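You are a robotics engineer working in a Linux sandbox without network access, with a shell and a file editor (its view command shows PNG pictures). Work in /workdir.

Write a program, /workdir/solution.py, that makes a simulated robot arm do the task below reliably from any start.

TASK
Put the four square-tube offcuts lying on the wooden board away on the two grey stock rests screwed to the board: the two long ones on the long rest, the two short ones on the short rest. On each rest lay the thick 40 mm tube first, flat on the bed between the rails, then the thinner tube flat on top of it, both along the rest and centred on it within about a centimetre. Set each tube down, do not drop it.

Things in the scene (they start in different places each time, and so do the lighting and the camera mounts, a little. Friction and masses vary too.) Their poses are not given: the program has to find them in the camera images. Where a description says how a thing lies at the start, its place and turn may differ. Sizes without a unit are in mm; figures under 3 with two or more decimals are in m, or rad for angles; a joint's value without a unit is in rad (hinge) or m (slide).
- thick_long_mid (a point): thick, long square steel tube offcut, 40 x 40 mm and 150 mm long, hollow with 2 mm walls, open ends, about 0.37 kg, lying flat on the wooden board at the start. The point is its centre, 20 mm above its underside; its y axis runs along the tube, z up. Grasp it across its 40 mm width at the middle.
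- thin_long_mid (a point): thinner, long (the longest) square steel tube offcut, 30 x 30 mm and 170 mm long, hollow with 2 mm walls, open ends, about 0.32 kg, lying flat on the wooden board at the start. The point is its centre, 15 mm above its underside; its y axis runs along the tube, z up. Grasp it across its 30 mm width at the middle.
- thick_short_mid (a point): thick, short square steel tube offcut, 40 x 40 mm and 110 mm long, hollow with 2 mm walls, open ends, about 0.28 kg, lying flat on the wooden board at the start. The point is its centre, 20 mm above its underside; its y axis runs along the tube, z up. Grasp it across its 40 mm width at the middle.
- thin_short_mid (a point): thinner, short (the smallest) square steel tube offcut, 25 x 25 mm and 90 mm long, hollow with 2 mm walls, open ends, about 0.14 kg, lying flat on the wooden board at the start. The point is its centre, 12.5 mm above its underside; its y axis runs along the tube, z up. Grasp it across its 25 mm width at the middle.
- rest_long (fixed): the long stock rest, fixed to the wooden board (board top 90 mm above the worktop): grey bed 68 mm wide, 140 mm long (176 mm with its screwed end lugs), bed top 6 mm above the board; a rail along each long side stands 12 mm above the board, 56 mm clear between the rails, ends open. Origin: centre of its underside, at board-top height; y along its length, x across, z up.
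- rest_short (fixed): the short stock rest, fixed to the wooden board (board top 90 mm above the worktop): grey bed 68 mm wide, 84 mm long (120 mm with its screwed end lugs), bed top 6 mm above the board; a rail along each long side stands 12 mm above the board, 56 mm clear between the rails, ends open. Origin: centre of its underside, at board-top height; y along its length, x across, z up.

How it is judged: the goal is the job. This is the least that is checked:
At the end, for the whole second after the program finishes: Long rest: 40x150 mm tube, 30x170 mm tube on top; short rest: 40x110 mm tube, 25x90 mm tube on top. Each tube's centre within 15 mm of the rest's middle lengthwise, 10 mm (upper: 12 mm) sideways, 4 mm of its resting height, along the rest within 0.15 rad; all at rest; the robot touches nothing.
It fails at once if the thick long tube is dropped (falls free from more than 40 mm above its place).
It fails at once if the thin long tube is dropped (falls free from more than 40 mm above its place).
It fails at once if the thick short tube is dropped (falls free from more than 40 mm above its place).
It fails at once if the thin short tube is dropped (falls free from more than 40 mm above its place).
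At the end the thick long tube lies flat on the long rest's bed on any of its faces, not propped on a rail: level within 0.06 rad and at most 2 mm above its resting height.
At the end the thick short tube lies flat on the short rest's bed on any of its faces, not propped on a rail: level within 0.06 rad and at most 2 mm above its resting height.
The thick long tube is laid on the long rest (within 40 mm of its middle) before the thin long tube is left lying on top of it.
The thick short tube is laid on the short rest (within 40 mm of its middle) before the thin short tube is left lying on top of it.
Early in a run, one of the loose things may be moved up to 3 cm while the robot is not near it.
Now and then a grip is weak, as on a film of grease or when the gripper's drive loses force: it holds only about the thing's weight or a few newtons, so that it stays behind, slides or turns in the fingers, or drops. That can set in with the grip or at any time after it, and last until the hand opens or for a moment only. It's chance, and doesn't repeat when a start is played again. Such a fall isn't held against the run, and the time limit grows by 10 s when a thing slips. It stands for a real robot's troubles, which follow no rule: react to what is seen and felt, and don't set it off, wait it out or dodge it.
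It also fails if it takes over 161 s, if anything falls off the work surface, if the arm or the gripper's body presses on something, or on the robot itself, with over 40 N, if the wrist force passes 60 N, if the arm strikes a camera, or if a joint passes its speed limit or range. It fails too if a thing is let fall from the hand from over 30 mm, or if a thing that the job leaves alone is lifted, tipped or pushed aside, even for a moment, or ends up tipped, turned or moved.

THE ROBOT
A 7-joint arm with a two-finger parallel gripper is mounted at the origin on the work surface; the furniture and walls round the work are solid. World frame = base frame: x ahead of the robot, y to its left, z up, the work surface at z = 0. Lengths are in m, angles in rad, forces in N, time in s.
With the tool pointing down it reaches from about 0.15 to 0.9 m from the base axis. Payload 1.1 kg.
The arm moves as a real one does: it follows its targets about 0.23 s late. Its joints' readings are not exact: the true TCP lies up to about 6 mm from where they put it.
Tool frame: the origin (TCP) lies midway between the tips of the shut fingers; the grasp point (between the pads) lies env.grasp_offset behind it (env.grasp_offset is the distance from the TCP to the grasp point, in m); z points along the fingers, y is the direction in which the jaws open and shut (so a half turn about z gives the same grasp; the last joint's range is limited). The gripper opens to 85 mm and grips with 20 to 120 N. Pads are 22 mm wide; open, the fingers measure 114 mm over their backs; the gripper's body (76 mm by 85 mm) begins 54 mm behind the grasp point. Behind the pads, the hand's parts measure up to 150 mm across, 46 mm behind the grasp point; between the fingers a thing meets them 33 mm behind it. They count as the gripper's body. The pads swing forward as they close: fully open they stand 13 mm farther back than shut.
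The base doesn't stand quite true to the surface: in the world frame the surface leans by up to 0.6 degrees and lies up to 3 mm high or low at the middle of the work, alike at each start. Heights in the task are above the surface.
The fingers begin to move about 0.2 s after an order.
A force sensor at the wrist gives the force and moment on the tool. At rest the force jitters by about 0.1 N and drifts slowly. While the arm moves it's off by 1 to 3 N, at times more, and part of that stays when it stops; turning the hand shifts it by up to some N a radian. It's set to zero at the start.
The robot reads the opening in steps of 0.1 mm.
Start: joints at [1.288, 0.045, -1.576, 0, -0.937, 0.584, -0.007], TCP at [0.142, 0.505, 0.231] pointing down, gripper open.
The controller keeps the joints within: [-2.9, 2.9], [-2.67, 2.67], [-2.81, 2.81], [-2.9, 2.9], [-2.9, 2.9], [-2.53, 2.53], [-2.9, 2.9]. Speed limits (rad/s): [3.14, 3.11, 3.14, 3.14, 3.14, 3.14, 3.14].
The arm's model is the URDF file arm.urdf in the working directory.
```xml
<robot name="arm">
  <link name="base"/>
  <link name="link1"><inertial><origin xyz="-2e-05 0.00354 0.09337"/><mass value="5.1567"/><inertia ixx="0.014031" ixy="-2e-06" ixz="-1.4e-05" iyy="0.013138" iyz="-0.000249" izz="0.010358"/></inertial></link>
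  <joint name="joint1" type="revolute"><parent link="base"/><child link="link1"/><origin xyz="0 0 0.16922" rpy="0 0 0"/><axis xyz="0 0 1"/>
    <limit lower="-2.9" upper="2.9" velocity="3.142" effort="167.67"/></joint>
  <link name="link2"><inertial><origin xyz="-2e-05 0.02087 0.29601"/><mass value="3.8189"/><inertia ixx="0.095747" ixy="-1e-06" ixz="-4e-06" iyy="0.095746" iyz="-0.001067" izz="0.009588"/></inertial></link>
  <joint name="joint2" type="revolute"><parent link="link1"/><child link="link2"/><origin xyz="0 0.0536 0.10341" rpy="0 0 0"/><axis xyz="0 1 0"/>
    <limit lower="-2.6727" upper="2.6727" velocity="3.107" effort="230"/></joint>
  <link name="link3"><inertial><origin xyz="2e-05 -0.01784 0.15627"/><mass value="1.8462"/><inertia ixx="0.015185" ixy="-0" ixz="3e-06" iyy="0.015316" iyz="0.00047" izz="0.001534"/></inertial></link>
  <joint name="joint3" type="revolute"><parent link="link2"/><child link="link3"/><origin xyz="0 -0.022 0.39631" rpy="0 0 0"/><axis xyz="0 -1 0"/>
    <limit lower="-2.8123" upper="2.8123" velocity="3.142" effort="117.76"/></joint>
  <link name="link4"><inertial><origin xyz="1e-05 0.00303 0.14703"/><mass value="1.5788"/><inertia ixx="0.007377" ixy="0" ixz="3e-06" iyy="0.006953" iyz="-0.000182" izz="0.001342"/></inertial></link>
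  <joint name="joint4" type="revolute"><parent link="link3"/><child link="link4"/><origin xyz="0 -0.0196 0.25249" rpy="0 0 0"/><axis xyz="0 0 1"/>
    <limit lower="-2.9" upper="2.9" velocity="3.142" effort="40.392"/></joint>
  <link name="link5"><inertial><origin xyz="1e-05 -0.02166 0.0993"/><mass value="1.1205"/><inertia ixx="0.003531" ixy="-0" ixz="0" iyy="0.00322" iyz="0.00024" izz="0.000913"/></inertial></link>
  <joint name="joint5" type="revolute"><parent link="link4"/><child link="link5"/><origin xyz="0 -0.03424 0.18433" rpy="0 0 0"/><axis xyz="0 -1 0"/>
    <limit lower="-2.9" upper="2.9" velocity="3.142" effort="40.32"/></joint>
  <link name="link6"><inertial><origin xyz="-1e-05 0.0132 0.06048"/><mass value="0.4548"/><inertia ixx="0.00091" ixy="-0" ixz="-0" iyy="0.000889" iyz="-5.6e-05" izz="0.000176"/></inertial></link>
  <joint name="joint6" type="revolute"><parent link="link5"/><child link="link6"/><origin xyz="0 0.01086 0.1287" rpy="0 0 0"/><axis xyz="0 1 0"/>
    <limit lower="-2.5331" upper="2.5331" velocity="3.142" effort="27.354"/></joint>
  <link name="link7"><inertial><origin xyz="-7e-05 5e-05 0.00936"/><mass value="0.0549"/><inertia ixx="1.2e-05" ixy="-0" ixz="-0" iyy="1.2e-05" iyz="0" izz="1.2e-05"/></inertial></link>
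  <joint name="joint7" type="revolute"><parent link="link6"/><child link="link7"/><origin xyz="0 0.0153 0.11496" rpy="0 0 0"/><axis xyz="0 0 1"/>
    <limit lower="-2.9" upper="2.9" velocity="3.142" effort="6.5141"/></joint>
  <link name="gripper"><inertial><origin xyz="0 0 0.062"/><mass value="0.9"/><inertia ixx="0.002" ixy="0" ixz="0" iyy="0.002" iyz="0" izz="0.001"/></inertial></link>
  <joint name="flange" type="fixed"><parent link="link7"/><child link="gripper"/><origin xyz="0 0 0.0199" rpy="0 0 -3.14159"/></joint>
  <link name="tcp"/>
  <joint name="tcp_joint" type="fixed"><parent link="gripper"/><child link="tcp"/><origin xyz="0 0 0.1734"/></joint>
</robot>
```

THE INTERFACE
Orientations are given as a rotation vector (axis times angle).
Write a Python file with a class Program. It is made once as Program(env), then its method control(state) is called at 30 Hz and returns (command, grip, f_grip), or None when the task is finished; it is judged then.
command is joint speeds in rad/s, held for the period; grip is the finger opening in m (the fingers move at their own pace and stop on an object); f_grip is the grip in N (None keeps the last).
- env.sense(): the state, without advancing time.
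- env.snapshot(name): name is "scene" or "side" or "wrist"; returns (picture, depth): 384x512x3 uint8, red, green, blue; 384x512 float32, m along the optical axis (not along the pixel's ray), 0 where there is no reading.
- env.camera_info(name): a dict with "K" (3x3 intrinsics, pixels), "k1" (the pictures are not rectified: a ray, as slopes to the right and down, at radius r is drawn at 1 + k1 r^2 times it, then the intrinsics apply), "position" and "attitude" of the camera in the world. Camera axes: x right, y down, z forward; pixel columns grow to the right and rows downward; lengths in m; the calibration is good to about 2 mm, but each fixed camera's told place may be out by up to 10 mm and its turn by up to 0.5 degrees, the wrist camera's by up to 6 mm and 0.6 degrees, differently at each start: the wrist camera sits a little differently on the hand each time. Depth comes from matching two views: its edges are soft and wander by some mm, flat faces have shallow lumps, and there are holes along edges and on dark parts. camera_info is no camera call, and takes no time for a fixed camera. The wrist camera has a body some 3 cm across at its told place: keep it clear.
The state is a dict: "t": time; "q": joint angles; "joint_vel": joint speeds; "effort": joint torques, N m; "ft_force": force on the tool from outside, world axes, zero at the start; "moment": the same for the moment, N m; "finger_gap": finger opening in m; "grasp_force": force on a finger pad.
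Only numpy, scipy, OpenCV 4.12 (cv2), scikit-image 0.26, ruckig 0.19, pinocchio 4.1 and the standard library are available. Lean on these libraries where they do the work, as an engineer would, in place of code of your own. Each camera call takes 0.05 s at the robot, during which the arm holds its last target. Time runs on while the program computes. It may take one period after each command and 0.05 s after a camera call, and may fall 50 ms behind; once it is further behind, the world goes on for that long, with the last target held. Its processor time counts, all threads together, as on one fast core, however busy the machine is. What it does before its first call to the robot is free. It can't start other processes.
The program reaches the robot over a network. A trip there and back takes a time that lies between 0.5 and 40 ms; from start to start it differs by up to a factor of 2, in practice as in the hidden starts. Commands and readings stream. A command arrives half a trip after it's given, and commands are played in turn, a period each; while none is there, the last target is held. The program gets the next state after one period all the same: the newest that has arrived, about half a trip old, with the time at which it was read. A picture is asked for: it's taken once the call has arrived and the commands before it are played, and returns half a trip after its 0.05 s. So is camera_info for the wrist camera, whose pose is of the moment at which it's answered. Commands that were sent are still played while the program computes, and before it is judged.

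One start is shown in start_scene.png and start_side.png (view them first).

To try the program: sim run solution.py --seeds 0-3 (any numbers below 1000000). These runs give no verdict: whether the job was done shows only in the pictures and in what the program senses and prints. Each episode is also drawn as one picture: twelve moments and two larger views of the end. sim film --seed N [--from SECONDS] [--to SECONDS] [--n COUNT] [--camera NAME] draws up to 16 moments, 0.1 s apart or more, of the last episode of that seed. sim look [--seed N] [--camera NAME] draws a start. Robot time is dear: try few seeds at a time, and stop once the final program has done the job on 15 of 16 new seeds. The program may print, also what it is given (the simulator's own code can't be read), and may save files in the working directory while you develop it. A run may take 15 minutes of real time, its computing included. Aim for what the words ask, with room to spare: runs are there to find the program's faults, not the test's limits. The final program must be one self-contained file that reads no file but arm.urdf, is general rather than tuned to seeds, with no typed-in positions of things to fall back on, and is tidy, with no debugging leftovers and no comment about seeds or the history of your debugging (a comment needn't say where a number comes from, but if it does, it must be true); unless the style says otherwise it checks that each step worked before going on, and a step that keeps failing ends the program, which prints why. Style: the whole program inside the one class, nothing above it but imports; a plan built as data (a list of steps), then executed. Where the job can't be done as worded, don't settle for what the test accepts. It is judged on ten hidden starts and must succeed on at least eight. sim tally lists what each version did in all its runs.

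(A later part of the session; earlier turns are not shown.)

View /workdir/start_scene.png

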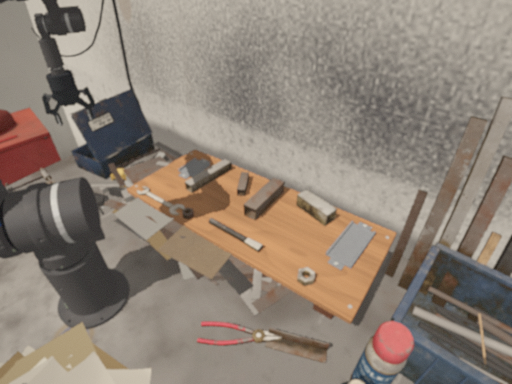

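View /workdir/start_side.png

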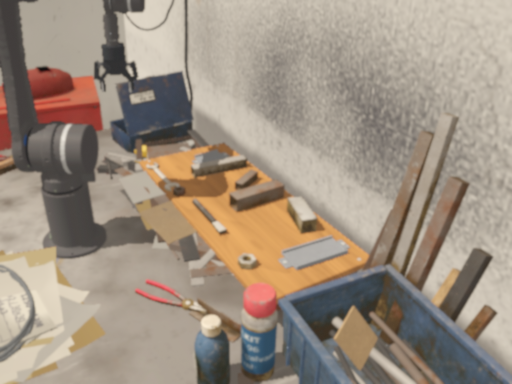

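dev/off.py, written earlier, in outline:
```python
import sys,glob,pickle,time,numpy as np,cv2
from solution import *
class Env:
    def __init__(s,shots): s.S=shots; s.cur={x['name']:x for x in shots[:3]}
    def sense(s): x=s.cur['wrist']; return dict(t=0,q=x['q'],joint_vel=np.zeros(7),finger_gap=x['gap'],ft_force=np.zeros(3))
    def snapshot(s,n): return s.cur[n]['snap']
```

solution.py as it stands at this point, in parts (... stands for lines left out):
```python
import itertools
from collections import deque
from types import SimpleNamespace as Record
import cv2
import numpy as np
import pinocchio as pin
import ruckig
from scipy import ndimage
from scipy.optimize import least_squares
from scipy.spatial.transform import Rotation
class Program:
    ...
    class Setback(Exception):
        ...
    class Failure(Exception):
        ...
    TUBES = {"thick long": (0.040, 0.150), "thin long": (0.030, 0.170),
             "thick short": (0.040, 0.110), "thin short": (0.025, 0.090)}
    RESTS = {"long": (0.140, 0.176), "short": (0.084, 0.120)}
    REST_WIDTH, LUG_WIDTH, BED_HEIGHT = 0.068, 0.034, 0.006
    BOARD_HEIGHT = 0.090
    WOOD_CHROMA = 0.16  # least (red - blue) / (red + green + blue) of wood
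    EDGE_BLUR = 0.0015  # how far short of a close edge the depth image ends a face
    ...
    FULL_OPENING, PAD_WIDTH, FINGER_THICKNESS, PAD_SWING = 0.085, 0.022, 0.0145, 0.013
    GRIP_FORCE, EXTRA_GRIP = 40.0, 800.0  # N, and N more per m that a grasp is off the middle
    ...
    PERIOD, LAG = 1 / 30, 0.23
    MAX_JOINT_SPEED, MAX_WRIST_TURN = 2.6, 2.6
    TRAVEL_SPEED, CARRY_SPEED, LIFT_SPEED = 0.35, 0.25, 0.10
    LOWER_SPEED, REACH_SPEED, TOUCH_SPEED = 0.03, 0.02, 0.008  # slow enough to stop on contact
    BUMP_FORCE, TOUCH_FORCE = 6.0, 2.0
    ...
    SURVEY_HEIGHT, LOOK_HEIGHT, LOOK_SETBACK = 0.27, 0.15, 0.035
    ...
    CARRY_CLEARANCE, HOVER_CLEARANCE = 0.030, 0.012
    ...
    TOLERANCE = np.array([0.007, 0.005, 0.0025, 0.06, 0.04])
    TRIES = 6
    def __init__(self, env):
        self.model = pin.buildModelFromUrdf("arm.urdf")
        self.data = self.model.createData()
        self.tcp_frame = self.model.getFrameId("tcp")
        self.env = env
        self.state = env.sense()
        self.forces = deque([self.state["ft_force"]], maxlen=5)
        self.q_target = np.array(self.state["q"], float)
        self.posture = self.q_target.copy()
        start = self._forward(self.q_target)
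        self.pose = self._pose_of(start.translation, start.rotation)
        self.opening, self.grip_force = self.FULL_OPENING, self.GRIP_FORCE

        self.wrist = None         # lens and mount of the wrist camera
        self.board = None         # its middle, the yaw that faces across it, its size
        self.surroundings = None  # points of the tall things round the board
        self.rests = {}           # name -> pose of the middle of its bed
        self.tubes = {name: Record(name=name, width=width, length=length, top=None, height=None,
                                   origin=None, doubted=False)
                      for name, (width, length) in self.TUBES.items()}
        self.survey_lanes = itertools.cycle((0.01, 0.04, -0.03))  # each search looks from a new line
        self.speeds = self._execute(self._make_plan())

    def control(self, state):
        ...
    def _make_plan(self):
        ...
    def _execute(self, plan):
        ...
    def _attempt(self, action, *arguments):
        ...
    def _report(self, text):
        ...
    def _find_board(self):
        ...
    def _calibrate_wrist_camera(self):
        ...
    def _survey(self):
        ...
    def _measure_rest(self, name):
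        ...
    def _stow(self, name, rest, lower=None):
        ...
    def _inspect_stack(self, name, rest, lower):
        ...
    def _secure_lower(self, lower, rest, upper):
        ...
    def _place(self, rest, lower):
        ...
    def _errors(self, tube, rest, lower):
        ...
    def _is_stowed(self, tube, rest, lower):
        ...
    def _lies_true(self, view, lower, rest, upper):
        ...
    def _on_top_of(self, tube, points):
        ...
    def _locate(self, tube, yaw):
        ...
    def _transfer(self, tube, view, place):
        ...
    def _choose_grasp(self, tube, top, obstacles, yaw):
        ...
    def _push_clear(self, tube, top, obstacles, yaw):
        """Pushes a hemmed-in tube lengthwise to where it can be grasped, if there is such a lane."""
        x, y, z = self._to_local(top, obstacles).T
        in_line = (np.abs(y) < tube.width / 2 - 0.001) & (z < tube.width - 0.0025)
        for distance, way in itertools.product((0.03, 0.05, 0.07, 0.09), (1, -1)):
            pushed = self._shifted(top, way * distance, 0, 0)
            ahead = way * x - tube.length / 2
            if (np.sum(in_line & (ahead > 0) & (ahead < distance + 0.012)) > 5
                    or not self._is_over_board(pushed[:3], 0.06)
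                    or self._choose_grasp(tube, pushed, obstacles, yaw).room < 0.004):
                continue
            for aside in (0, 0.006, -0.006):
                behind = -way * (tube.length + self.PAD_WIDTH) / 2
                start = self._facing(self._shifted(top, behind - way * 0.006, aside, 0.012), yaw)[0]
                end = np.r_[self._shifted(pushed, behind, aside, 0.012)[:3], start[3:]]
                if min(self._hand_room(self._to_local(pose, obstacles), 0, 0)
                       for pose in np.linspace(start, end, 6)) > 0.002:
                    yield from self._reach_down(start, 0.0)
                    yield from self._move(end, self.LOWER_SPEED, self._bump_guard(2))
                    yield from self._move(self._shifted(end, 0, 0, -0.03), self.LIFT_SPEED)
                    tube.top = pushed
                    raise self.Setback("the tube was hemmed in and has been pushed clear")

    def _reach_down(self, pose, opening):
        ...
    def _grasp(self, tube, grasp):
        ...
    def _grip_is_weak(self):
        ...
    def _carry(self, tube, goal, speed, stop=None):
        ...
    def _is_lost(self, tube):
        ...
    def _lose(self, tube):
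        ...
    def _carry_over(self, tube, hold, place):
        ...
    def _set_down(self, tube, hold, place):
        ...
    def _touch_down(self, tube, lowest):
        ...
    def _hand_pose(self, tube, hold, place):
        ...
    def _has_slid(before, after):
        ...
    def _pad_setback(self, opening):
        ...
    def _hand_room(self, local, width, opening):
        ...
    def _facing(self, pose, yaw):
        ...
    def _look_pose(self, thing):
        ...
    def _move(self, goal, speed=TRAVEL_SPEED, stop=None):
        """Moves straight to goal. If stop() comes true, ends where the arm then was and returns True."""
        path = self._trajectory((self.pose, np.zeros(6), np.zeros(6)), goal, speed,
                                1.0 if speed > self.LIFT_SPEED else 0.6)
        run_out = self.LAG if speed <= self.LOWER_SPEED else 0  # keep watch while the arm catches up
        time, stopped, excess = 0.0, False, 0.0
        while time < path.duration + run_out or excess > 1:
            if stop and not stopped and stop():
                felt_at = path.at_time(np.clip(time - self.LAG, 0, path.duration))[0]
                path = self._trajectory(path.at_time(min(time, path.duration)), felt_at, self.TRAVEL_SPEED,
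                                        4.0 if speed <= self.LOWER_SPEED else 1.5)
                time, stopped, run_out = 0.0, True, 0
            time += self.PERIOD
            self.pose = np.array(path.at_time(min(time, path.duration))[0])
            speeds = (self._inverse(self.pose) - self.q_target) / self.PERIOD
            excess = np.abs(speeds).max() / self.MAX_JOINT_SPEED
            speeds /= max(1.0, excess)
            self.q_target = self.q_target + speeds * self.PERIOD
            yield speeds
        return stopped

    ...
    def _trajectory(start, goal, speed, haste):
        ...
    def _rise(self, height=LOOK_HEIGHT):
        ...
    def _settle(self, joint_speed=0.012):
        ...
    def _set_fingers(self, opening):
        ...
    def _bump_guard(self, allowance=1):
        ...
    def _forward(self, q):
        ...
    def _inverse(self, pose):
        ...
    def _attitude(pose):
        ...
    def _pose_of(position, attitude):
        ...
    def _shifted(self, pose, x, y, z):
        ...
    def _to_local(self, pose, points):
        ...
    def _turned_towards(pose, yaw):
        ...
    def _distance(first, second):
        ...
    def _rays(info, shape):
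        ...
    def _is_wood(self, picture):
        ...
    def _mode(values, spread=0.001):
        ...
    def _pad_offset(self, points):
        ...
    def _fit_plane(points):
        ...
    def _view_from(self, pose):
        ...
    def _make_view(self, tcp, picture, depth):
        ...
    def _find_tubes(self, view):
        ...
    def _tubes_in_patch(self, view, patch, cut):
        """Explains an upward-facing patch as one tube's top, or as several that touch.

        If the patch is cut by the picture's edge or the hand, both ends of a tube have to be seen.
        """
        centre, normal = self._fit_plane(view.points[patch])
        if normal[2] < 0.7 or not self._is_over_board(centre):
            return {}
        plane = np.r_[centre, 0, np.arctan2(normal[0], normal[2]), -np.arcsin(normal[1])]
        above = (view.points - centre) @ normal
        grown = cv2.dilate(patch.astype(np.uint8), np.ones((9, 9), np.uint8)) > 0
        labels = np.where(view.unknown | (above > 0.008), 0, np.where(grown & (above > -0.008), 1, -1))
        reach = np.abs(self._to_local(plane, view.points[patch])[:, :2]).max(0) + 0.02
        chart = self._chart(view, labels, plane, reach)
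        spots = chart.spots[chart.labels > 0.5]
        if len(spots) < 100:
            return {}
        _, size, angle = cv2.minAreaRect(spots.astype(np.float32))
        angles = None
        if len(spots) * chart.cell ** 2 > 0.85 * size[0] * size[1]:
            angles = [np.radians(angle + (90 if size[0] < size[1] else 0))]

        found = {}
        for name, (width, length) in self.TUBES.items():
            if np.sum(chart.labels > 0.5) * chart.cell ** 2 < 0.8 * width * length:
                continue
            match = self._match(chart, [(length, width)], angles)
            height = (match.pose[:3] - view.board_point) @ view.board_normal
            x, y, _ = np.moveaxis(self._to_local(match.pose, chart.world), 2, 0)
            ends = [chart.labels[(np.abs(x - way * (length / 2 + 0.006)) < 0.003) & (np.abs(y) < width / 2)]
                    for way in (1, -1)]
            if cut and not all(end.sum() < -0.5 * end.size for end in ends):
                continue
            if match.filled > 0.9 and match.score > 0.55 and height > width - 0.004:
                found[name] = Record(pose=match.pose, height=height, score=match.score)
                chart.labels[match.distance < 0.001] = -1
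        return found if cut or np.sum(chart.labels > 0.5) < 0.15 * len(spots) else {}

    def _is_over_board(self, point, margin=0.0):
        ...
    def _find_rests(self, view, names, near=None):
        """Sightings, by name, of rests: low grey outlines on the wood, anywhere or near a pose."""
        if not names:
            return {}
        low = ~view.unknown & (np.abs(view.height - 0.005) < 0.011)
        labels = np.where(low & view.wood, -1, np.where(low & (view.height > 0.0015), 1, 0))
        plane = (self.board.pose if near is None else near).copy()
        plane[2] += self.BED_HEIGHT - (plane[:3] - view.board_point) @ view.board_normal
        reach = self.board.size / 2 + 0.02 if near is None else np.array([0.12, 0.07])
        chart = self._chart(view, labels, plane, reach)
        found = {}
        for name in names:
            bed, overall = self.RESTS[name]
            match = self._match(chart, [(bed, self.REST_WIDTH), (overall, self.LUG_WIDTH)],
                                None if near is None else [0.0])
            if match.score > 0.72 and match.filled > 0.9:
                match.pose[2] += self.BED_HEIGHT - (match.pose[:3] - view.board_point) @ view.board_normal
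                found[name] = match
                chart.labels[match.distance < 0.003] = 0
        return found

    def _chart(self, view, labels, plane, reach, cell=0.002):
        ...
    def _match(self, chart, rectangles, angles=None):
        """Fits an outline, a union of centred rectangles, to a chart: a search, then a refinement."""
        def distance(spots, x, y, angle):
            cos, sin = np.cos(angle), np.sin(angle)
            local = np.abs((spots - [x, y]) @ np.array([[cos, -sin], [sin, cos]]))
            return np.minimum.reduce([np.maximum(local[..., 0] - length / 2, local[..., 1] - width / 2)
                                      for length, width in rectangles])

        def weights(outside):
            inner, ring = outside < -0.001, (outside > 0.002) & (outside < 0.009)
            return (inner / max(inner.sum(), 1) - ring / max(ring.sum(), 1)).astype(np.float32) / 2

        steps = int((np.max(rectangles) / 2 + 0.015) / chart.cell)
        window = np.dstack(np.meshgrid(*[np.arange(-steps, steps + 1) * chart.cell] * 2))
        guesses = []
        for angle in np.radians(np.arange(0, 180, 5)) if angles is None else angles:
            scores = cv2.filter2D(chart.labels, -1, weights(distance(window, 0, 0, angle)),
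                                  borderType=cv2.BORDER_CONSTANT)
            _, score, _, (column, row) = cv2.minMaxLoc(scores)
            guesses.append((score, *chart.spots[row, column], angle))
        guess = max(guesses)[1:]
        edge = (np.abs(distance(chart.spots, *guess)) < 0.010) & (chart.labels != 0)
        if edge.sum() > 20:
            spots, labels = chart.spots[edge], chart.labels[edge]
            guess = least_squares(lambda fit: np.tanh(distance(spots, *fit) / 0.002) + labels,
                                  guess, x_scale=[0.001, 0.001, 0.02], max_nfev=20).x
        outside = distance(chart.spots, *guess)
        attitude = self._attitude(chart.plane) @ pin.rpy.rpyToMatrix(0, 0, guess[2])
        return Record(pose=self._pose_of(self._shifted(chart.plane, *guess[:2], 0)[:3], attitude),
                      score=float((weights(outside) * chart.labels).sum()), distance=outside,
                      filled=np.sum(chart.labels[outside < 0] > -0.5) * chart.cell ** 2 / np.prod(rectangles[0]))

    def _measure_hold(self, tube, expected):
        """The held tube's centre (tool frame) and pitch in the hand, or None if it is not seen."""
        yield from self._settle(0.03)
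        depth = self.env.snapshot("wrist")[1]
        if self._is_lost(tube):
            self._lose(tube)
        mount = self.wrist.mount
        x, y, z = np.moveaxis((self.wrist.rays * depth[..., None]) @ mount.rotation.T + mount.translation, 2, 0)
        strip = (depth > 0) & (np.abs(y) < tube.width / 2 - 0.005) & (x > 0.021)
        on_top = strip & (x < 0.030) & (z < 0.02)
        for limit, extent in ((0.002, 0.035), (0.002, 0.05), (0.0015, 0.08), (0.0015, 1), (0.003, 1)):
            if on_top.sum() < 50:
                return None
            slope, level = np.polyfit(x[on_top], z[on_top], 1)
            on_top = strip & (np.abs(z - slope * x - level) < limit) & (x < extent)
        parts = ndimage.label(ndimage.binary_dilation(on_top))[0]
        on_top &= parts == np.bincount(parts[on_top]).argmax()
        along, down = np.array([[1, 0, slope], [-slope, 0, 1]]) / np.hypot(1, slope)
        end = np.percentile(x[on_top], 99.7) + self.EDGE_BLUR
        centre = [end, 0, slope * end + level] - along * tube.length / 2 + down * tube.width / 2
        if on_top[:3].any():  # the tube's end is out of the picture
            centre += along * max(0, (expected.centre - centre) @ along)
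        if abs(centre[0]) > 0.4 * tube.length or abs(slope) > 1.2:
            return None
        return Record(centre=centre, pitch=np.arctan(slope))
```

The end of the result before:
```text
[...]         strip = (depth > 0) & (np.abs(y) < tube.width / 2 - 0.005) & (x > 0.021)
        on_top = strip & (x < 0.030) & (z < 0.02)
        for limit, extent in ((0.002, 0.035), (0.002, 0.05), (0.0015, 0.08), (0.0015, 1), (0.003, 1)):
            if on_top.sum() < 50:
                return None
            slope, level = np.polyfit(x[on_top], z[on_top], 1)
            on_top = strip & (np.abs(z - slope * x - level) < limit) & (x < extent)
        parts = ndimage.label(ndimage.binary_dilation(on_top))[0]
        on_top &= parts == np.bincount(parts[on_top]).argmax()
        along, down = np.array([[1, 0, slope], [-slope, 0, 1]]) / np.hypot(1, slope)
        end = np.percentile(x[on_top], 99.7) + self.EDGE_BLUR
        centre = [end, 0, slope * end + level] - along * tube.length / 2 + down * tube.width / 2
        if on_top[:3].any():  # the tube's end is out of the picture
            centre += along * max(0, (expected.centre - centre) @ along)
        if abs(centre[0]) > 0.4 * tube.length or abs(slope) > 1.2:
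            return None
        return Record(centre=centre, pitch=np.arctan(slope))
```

```bash
cd /workdir; python3 - <<'E'
s=open('solution.py').read()
def rep(a,b):
    global s
    assert s.count(a)==1,(s.count(a),a)
    s=s.replace(a,b)
rep("if match.score > 0.72 and match.filled > 0.9:","if match.score > 0.75:")
rep('''distance=outside,
                      filled=np.sum(chart.labels[outside < 0] > -0.5) * chart.cell ** 2 / np.prod(rectangles[0]))''','''distance=outside)''')
rep('''            if match.filled > 0.9 and match.score > 0.55''','''            filled = np.sum(chart.labels[match.distance < 0] > -0.5) * chart.cell ** 2 / (width * length)
            if filled > 0.9 and match.score > 0.55''')
rep('''        x, y, z = np.moveaxis((self.wrist.rays * depth[..., None]) @ mount.rotation.T + mount.translation, 2, 0)
''','''        points = (self.wrist.rays * depth[..., None]) @ mount.rotation.T + mount.translation
        x, y, z = np.moveaxis(points, 2, 0)
''')
rep('''        self.tubes = {name''','''        # top: pose of its top face; height: of that above the board; origin: where it first lay;
        # doubted: it may have been knocked since it was last checked
        self.tubes = {name''')
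rep('''        """Moves straight to goal. If stop() comes true, ends where the arm then was and returns True."""''','''        """Moves straight to goal. If stop() comes true, returns True from where the arm then was."""''')
rep('''        """Pushes a hemmed-in tube lengthwise to where it can be grasped, if there is such a lane."""''','''        """Pushes a hemmed-in tube lengthwise to where it can be grasped, if there is a free lane.

        After a push it raises Setback, so that the tube is located afresh.
        """''')
open('solution.py','w').write(s)
E
cat > dev/cal.py <<'E'
from off import *
import itertools
for f in sorted(glob.glob('data/p1_*')):
    S=pickle.load(open(f,'rb'))['shots']; e=Env(S); p=Program(e); p.pose[2]=1; list(p._calibrate_wrist_camera())
    d=S[2]['snap'][1]; m=p.wrist.mount; P=(p.wrist.rays*d[...,None])[d>0]@m.rotation.T+m.translation
    print(max(np.abs(p._pad_offset(P+np.array(o))-o).max() for o in itertools.product((-.0075,0,.0075),repeat=3))*1000)
E
python3 dev/cal.py; awk '{ if (length>110) print FILENAME": "FNR": "length }' solution.py; sed -n 280,560p solution.py
```

```text
0.0004841282874486208
0.003521673448251411
0.0024431609583312752
solution.py: 352: 111
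        half = [tube.length / 2 + 0.004, tube.width / 2 + 0.004, 0.005]
        return (np.abs(self._to_local(tube.top, points)) < half).all(-1)

    # ------------------------------------------------------------------ handling a tube

    def _locate(self, tube, yaw):
        """Measures a tube from straight above, searching if it has gone. Returns the view."""
        for misses in (0, 1):
            for _ in range(3):
                look = self._look_pose(self._facing(tube.top, yaw)[0])
                view = yield from self._view_from(look)
                sighting = self._find_tubes(view).get(tube.name)
                if sighting is None:
                    break
                tube.top = self._turned_towards(sighting.pose, look[3])
                tube.height = sighting.height
                if self._distance(self._look_pose(tube.top), look) < 0.02:
                    return view
            if misses == 0:
                yield from self._attempt(self._survey)
        raise self.Setback(f"the {tube.name} tube cannot be found")

    def _transfer(self, tube, view, place):
        """Picks up a tube that has just been located and sets it down with its underside at place."""
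        lies_level = np.hypot(*tube.top[4:]) < 0.05
        top = np.r_[tube.top[:4], 0, 0] if lies_level else tube.top
        source = self._shifted(top, 0, 0, tube.width)
        if tube.origin is None and lies_level:
            tube.origin = source
        obstacles = view.points[view.flat & ~self._on_top_of(tube, view.points)][::3]
        local = self._to_local(top, obstacles)
        obstacles = obstacles[(np.abs(local[:, 1]) < 0.09) & (local[:, 2] < tube.width + 0.002)]

        grasp = self._choose_grasp(tube, top, obstacles, place[3])
        if grasp.room < 0.002:
            yield from self._push_clear(tube, top, obstacles, place[3])
            if grasp.room < -0.002:
                raise self.Setback(f"there is no room for the fingers beside the {tube.name} tube")
        yield from self._grasp(tube, grasp)
        yield from self._carry(tube, self.pose + [0, 0, 0.018, 0, 0, 0], self.LIFT_SPEED)
        hold = yield from self._measure_hold(tube, grasp.hold)
        if lies_level and (hold is None or self._has_slid(grasp.hold, hold) or self._grip_is_weak()):
            yield from self._set_down(tube, grasp.hold, self._turned_towards(source, self.pose[3]))
            raise self.Setback("the grip gave way, so the tube was put back")
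        hold = hold or grasp.hold
        yield from self._carry_over(tube, hold, place)
        yield from self._set_down(tube, hold, place)

    def _choose_grasp(self, tube, top, obstacles, yaw):
        """The grasp nearest to the tube's middle that leaves the hand room."""
        full_depth = 0.6 * tube.width + 0.002
        options = []
        for (order, facing), share, depth in itertools.product(
                enumerate(self._facing(top, yaw)), (0, 0.07, -0.07, 0.14, -0.14, 0.22, -0.22, 0.28, -0.28),
                (full_depth, full_depth - 0.005, 0.009)):
            if tube.length * (0.5 - share) > 0.032:  # the camera has to see some of the tube
                cost = 0.15 * abs(share) * tube.length + 0.3 * (full_depth - depth) + 0.002 * order
                options.append((cost, facing, share * tube.length, depth))
        best, enough = None, 0.006
        for cost, facing, shift, depth in sorted(options, key=lambda option: option[0]):
            if best and best.merit >= enough - cost:
                break
            reach = depth + self._pad_setback(tube.width)
            pose = self._shifted(facing, shift, 0, reach)
            local = self._to_local(pose, obstacles)
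            local = local[np.abs(local[:, 0] - 0.025) < 0.08]
            for play in (0.010, 0.008, 0.006, 0.005, 0.004, 0.003, 0.002):
                room = min(self._hand_room(local, tube.width, tube.width + 2 * play), play, enough)
                merit = room - cost - 5 * max(0, 0.003 - room)
                if best is None or merit > best.merit:
                    best = Record(pose=pose, opening=tube.width + 2 * play, room=room, merit=merit,
                                  force=self.GRIP_FORCE + self.EXTRA_GRIP * abs(shift),
                                  hold=Record(centre=np.array([-shift, 0, tube.width / 2 - reach]), pitch=0.0))
        return best

    def _push_clear(self, tube, top, obstacles, yaw):
        """Pushes a hemmed-in tube lengthwise to where it can be grasped, if there is a free lane.

        After a push it raises Setback, so that the tube is located afresh.
        """
        x, y, z = self._to_local(top, obstacles).T
        in_line = (np.abs(y) < tube.width / 2 - 0.001) & (z < tube.width - 0.0025)
        for distance, way in itertools.product((0.03, 0.05, 0.07, 0.09), (1, -1)):
            pushed = self._shifted(top, way * distance, 0, 0)
            ahead = way * x - tube.length / 2
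            if (np.sum(in_line & (ahead > 0) & (ahead < distance + 0.012)) > 5
                    or not self._is_over_board(pushed[:3], 0.06)
                    or self._choose_grasp(tube, pushed, obstacles, yaw).room < 0.004):
                continue
            for aside in (0, 0.006, -0.006):
                behind = -way * (tube.length + self.PAD_WIDTH) / 2
                start = self._facing(self._shifted(top, behind - way * 0.006, aside, 0.012), yaw)[0]
                end = np.r_[self._shifted(pushed, behind, aside, 0.012)[:3], start[3:]]
                if min(self._hand_room(self._to_local(pose, obstacles), 0, 0)
                       for pose in np.linspace(start, end, 6)) > 0.002:
                    yield from self._reach_down(start, 0.0)
                    yield from self._move(end, self.LOWER_SPEED, self._bump_guard(2))
                    yield from self._move(self._shifted(end, 0, 0, -0.03), self.LIFT_SPEED)
                    tube.top = pushed
                    raise self.Setback("the tube was hemmed in and has been pushed clear")

    def _reach_down(self, pose, opening):
        """Brings the empty hand to a pose along the fingers, the last stretch slowly."""
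        self.opening = opening
        yield from self._move(self._shifted(pose, 0, 0, -0.085))
        yield from self._settle(0.05)
        bumped = self._bump_guard()
        for distance, speed in ((0.033, self.LIFT_SPEED), (0, self.REACH_SPEED)):
            if (yield from self._move(self._shifted(pose, 0, 0, -distance), speed, bumped)):
                raise self.Setback("the fingers met something on the way down")
        yield from self._settle(0.02)

    def _grasp(self, tube, grasp):
        yield from self._reach_down(grasp.pose, grasp.opening)
        self.grip_force = grasp.force
        yield from self._set_fingers(0.0)
        gap, force = self.state["finger_gap"], self.state["grasp_force"]
        if abs(gap - tube.width) > 0.003 or self._grip_is_weak():
            yield from self._set_fingers(grasp.opening)
            raise self.Setback(f"poor grip: {gap * 1000:.1f} mm, {force:.0f} N")

    def _grip_is_weak(self):
        return self.state["grasp_force"] < self.GRIP_FORCE / 2

    def _carry(self, tube, goal, speed, stop=None):
        """Moves a held tube as _move does, but raises Setback if it leaves the fingers."""
        stopped = yield from self._move(goal, speed, lambda: self._is_lost(tube) or (stop and stop()))
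        if self._is_lost(tube):
            self._lose(tube)
        return stopped

    def _is_lost(self, tube):
        return self.state["finger_gap"] < tube.width - 0.005

    def _lose(self, tube):
        """Notes where a tube fell, and that it may have knocked the others."""
        tube.top = np.array([*self.pose[:2], tube.top[2], self.pose[3], 0, 0])
        for other in self.tubes.values():
            other.doubted = True
        raise self.Setback("the tube slipped out of the fingers")

    def _carry_over(self, tube, hold, place):
        """Takes a held tube to above place, clear of the tubes on the way."""
        goal = self._hand_pose(tube, hold, place)
        way = np.linspace(self.pose[:2], goal[:2], 30)
        tallest = max([0.02] + [
            other.height + other.length / 2 * abs(np.sin(other.top[4]))
            for other in self.tubes.values()
            if other is not tube and np.linalg.norm(way - other.top[:2], axis=1).min()
            < (other.length + tube.length) / 2 + 0.04])
        goal[2] += self.BOARD_HEIGHT + tallest + self.CARRY_CLEARANCE - place[2]
        for _ in range(3):
            goal[2] = max(goal[2], self.pose[2])
            raised = np.r_[self.pose[:2], goal[2], self.pose[3], goal[4:]]
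            yield from self._carry(tube, raised, self.CARRY_SPEED)
            if not (yield from self._carry(tube, goal, self.CARRY_SPEED, self._bump_guard(2))):
                return
            self._report(f"the {tube.name} tube bumped into something; going higher")
            goal[2] += 0.03
        raise self.Failure(f"the way of the {tube.name} tube is blocked")

    def _set_down(self, tube, hold, place):
        """Lowers a held tube until it is felt to rest, allowing for how it sits in the hand."""
        seen = yield from self._measure_hold(tube, hold)
        if seen:
            hold = seen
            hover = self._hand_pose(tube, hold, place)
            hover[2] = min(hover[2] + self.HOVER_CLEARANCE, self.pose[2])
            yield from self._carry(tube, hover, self.LOWER_SPEED, self._bump_guard())
            hold = (yield from self._measure_hold(tube, hold)) or hold
        goal = self._hand_pose(tube, hold, place)
        if self._distance(goal, self.pose) > 0.002 or abs(goal[4] - self.pose[4]) > 0.02:
            yield from self._carry(tube, np.r_[goal[:2], self.pose[2], goal[3:]], self.LOWER_SPEED)
            yield from self._settle()
        if not (yield from self._touch_down(tube, goal - [0, 0, 0.005, 0, 0, 0])):
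            # In a weak grip the tube is pushed up between the pads with hardly any force.
            after = yield from self._measure_hold(tube, hold)
            if after is None or after.centre[2] > hold.centre[2] - 0.002:
                if not (yield from self._touch_down(tube, goal - [0, 0, 0.013, 0, 0, 0])):
                    raise self.Failure(f"nothing bears the {tube.name} tube where it should lie")
        yield from self._set_fingers(tube.width + 0.011)
        tube.top = self._shifted(place, 0, 0, -tube.width)
        tube.height = tube.top[2] - self.BOARD_HEIGHT
        yield from self._move(self._shifted(self.pose, 0, 0, -0.045), self.LIFT_SPEED)

    def _touch_down(self, tube, lowest):
        """Creeps down until something bears the tube. Returns False if lowest is reached first."""
        hanging = np.mean(self.forces, axis=0)[2]
        while (yield from self._carry(tube, lowest, self.TOUCH_SPEED,
                                      lambda: self.state["ft_force"][2] > hanging + self.TOUCH_FORCE)):
            if np.mean(self.forces, axis=0)[2] > hanging + self.TOUCH_FORCE / 2:
                return True
        return False

    def _hand_pose(self, tube, hold, place):
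        """The hand's pose at which the held tube lies level with its underside at place."""
        pitch = np.clip(-hold.pitch, -0.5, 0.5) if abs(hold.pitch) > 0.03 else 0.0
        centre = np.r_[place[:2], place[2] + tube.width / 2, place[3], pitch, 0]
        return self._shifted(centre, *-hold.centre)

    @staticmethod
    def _has_slid(before, after):
        return after.centre[2] - before.centre[2] > 0.005 or abs(after.pitch - before.pitch) > 0.1

    def _pad_setback(self, opening):
        return self.PAD_SWING * (opening / self.FULL_OPENING) ** 2.5

    def _hand_room(self, local, width, opening):
        """Least distance of points (tool frame) from the space that the hand sweeps coming down."""
        half, setback = opening / 2, self._pad_setback(width)
        boxes = [  # x from, x to, |y| from, |y| to, foremost z
            (-0.011, 0.011, width / 2, half + self.FINGER_THICKNESS, -setback),  # fingers
            (-0.020, 0.020, -1, half + 0.027, -0.046 - setback),                 # knuckles
            (-0.020, 0.020, -1, 0.075, -0.064),                                  # links
            (-0.040, 0.040, -1, 0.045, -0.072),                                  # body
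            (0.0, 0.092, -1, 0.032, -0.125),                                     # camera
        ]
        x, y, z = local[:, 0], np.abs(local[:, 1]), local[:, 2]
        room = np.inf
        for x0, x1, y0, y1, front in boxes:
            room = np.minimum(room, np.maximum.reduce([x0 - x, x - x1, y0 - y, y - y1, z - front]))
        return np.partition(room, 3)[3] if len(local) > 3 else np.inf

    def _facing(self, pose, yaw):
        """The ways that the hand can face along a thing, best first: near yaw, clear of the walls."""
        nearest = self._turned_towards(pose, yaw)
        bearing = np.arctan2(pose[1], pose[0])
        options = [self._turned_towards(pose, nearest[3] + turn) for turn in (0, -np.pi, np.pi)]
        options = [option for option in options if abs(option[3] - bearing) < self.MAX_WRIST_TURN]
        clear = [option for option in options if self._hand_room(
            self._to_local(option, self.surroundings), 0, self.FULL_OPENING) > 0.015]
        return clear or options

    def _look_pose(self, thing):
        level = np.r_[thing[:2], self.BOARD_HEIGHT, thing[3], 0, 0]
        return self._shifted(level, -self.LOOK_SETBACK, 0, -self.LOOK_HEIGHT)

    # ------------------------------------------------------------------ moving

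    def _move(self, goal, speed=TRAVEL_SPEED, stop=None):
        """Moves straight to goal. If stop() comes true, returns True from where the arm then was."""
        path = self._trajectory((self.pose, np.zeros(6), np.zeros(6)), goal, speed,
                                1.0 if speed > self.LIFT_SPEED else 0.6)
        run_out = self.LAG if speed <= self.LOWER_SPEED else 0  # keep watch while the arm catches up
        time, stopped, excess = 0.0, False, 0.0
        while time < path.duration + run_out or excess > 1:
            if stop and not stopped and stop():
                felt_at = path.at_time(np.clip(time - self.LAG, 0, path.duration))[0]
                path = self._trajectory(path.at_time(min(time, path.duration)), felt_at, self.TRAVEL_SPEED,
                                        4.0 if speed <= self.LOWER_SPEED else 1.5)
                time, stopped, run_out = 0.0, True, 0
            time += self.PERIOD
            self.pose = np.array(path.at_time(min(time, path.duration))[0])
            speeds = (self._inverse(self.pose) - self.q_target) / self.PERIOD
            excess = np.abs(speeds).max() / self.MAX_JOINT_SPEED
            speeds /= max(1.0, excess)
            self.q_target = self.q_target + speeds * self.PERIOD
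            yield speeds
        return stopped

    @staticmethod
    def _trajectory(start, goal, speed, haste):
        request = ruckig.InputParameter(6)
        request.current_position, request.current_velocity, request.current_acceleration = map(list, start)
        request.target_position = list(goal)
        request.max_velocity = [speed] * 3 + [1.3, 0.6, 0.6]
        request.max_acceleration = [0.8 * haste] * 3 + [3.0 * haste] * 3
        request.max_jerk = [5.0 * haste ** 2] * 3 + [18.0 * haste ** 2] * 3
        request.synchronization = ruckig.Synchronization.Phase
        path = ruckig.Trajectory(6)
        ruckig.Ruckig(6).calculate(request, path)
        return path

    def _rise(self, height=LOOK_HEIGHT):
        """Goes straight up, if the hand is lower than height above the board."""
        if self.pose[2] < self.BOARD_HEIGHT + height - 0.001:
            yield from self._move(np.r_[self.pose[:2], self.BOARD_HEIGHT + height, self.pose[3:]])

    def _settle(self, joint_speed=0.012):
        for tick in range(45):
            if tick * self.PERIOD > self.LAG and np.abs(self.state["joint_vel"]).max() < joint_speed:
```

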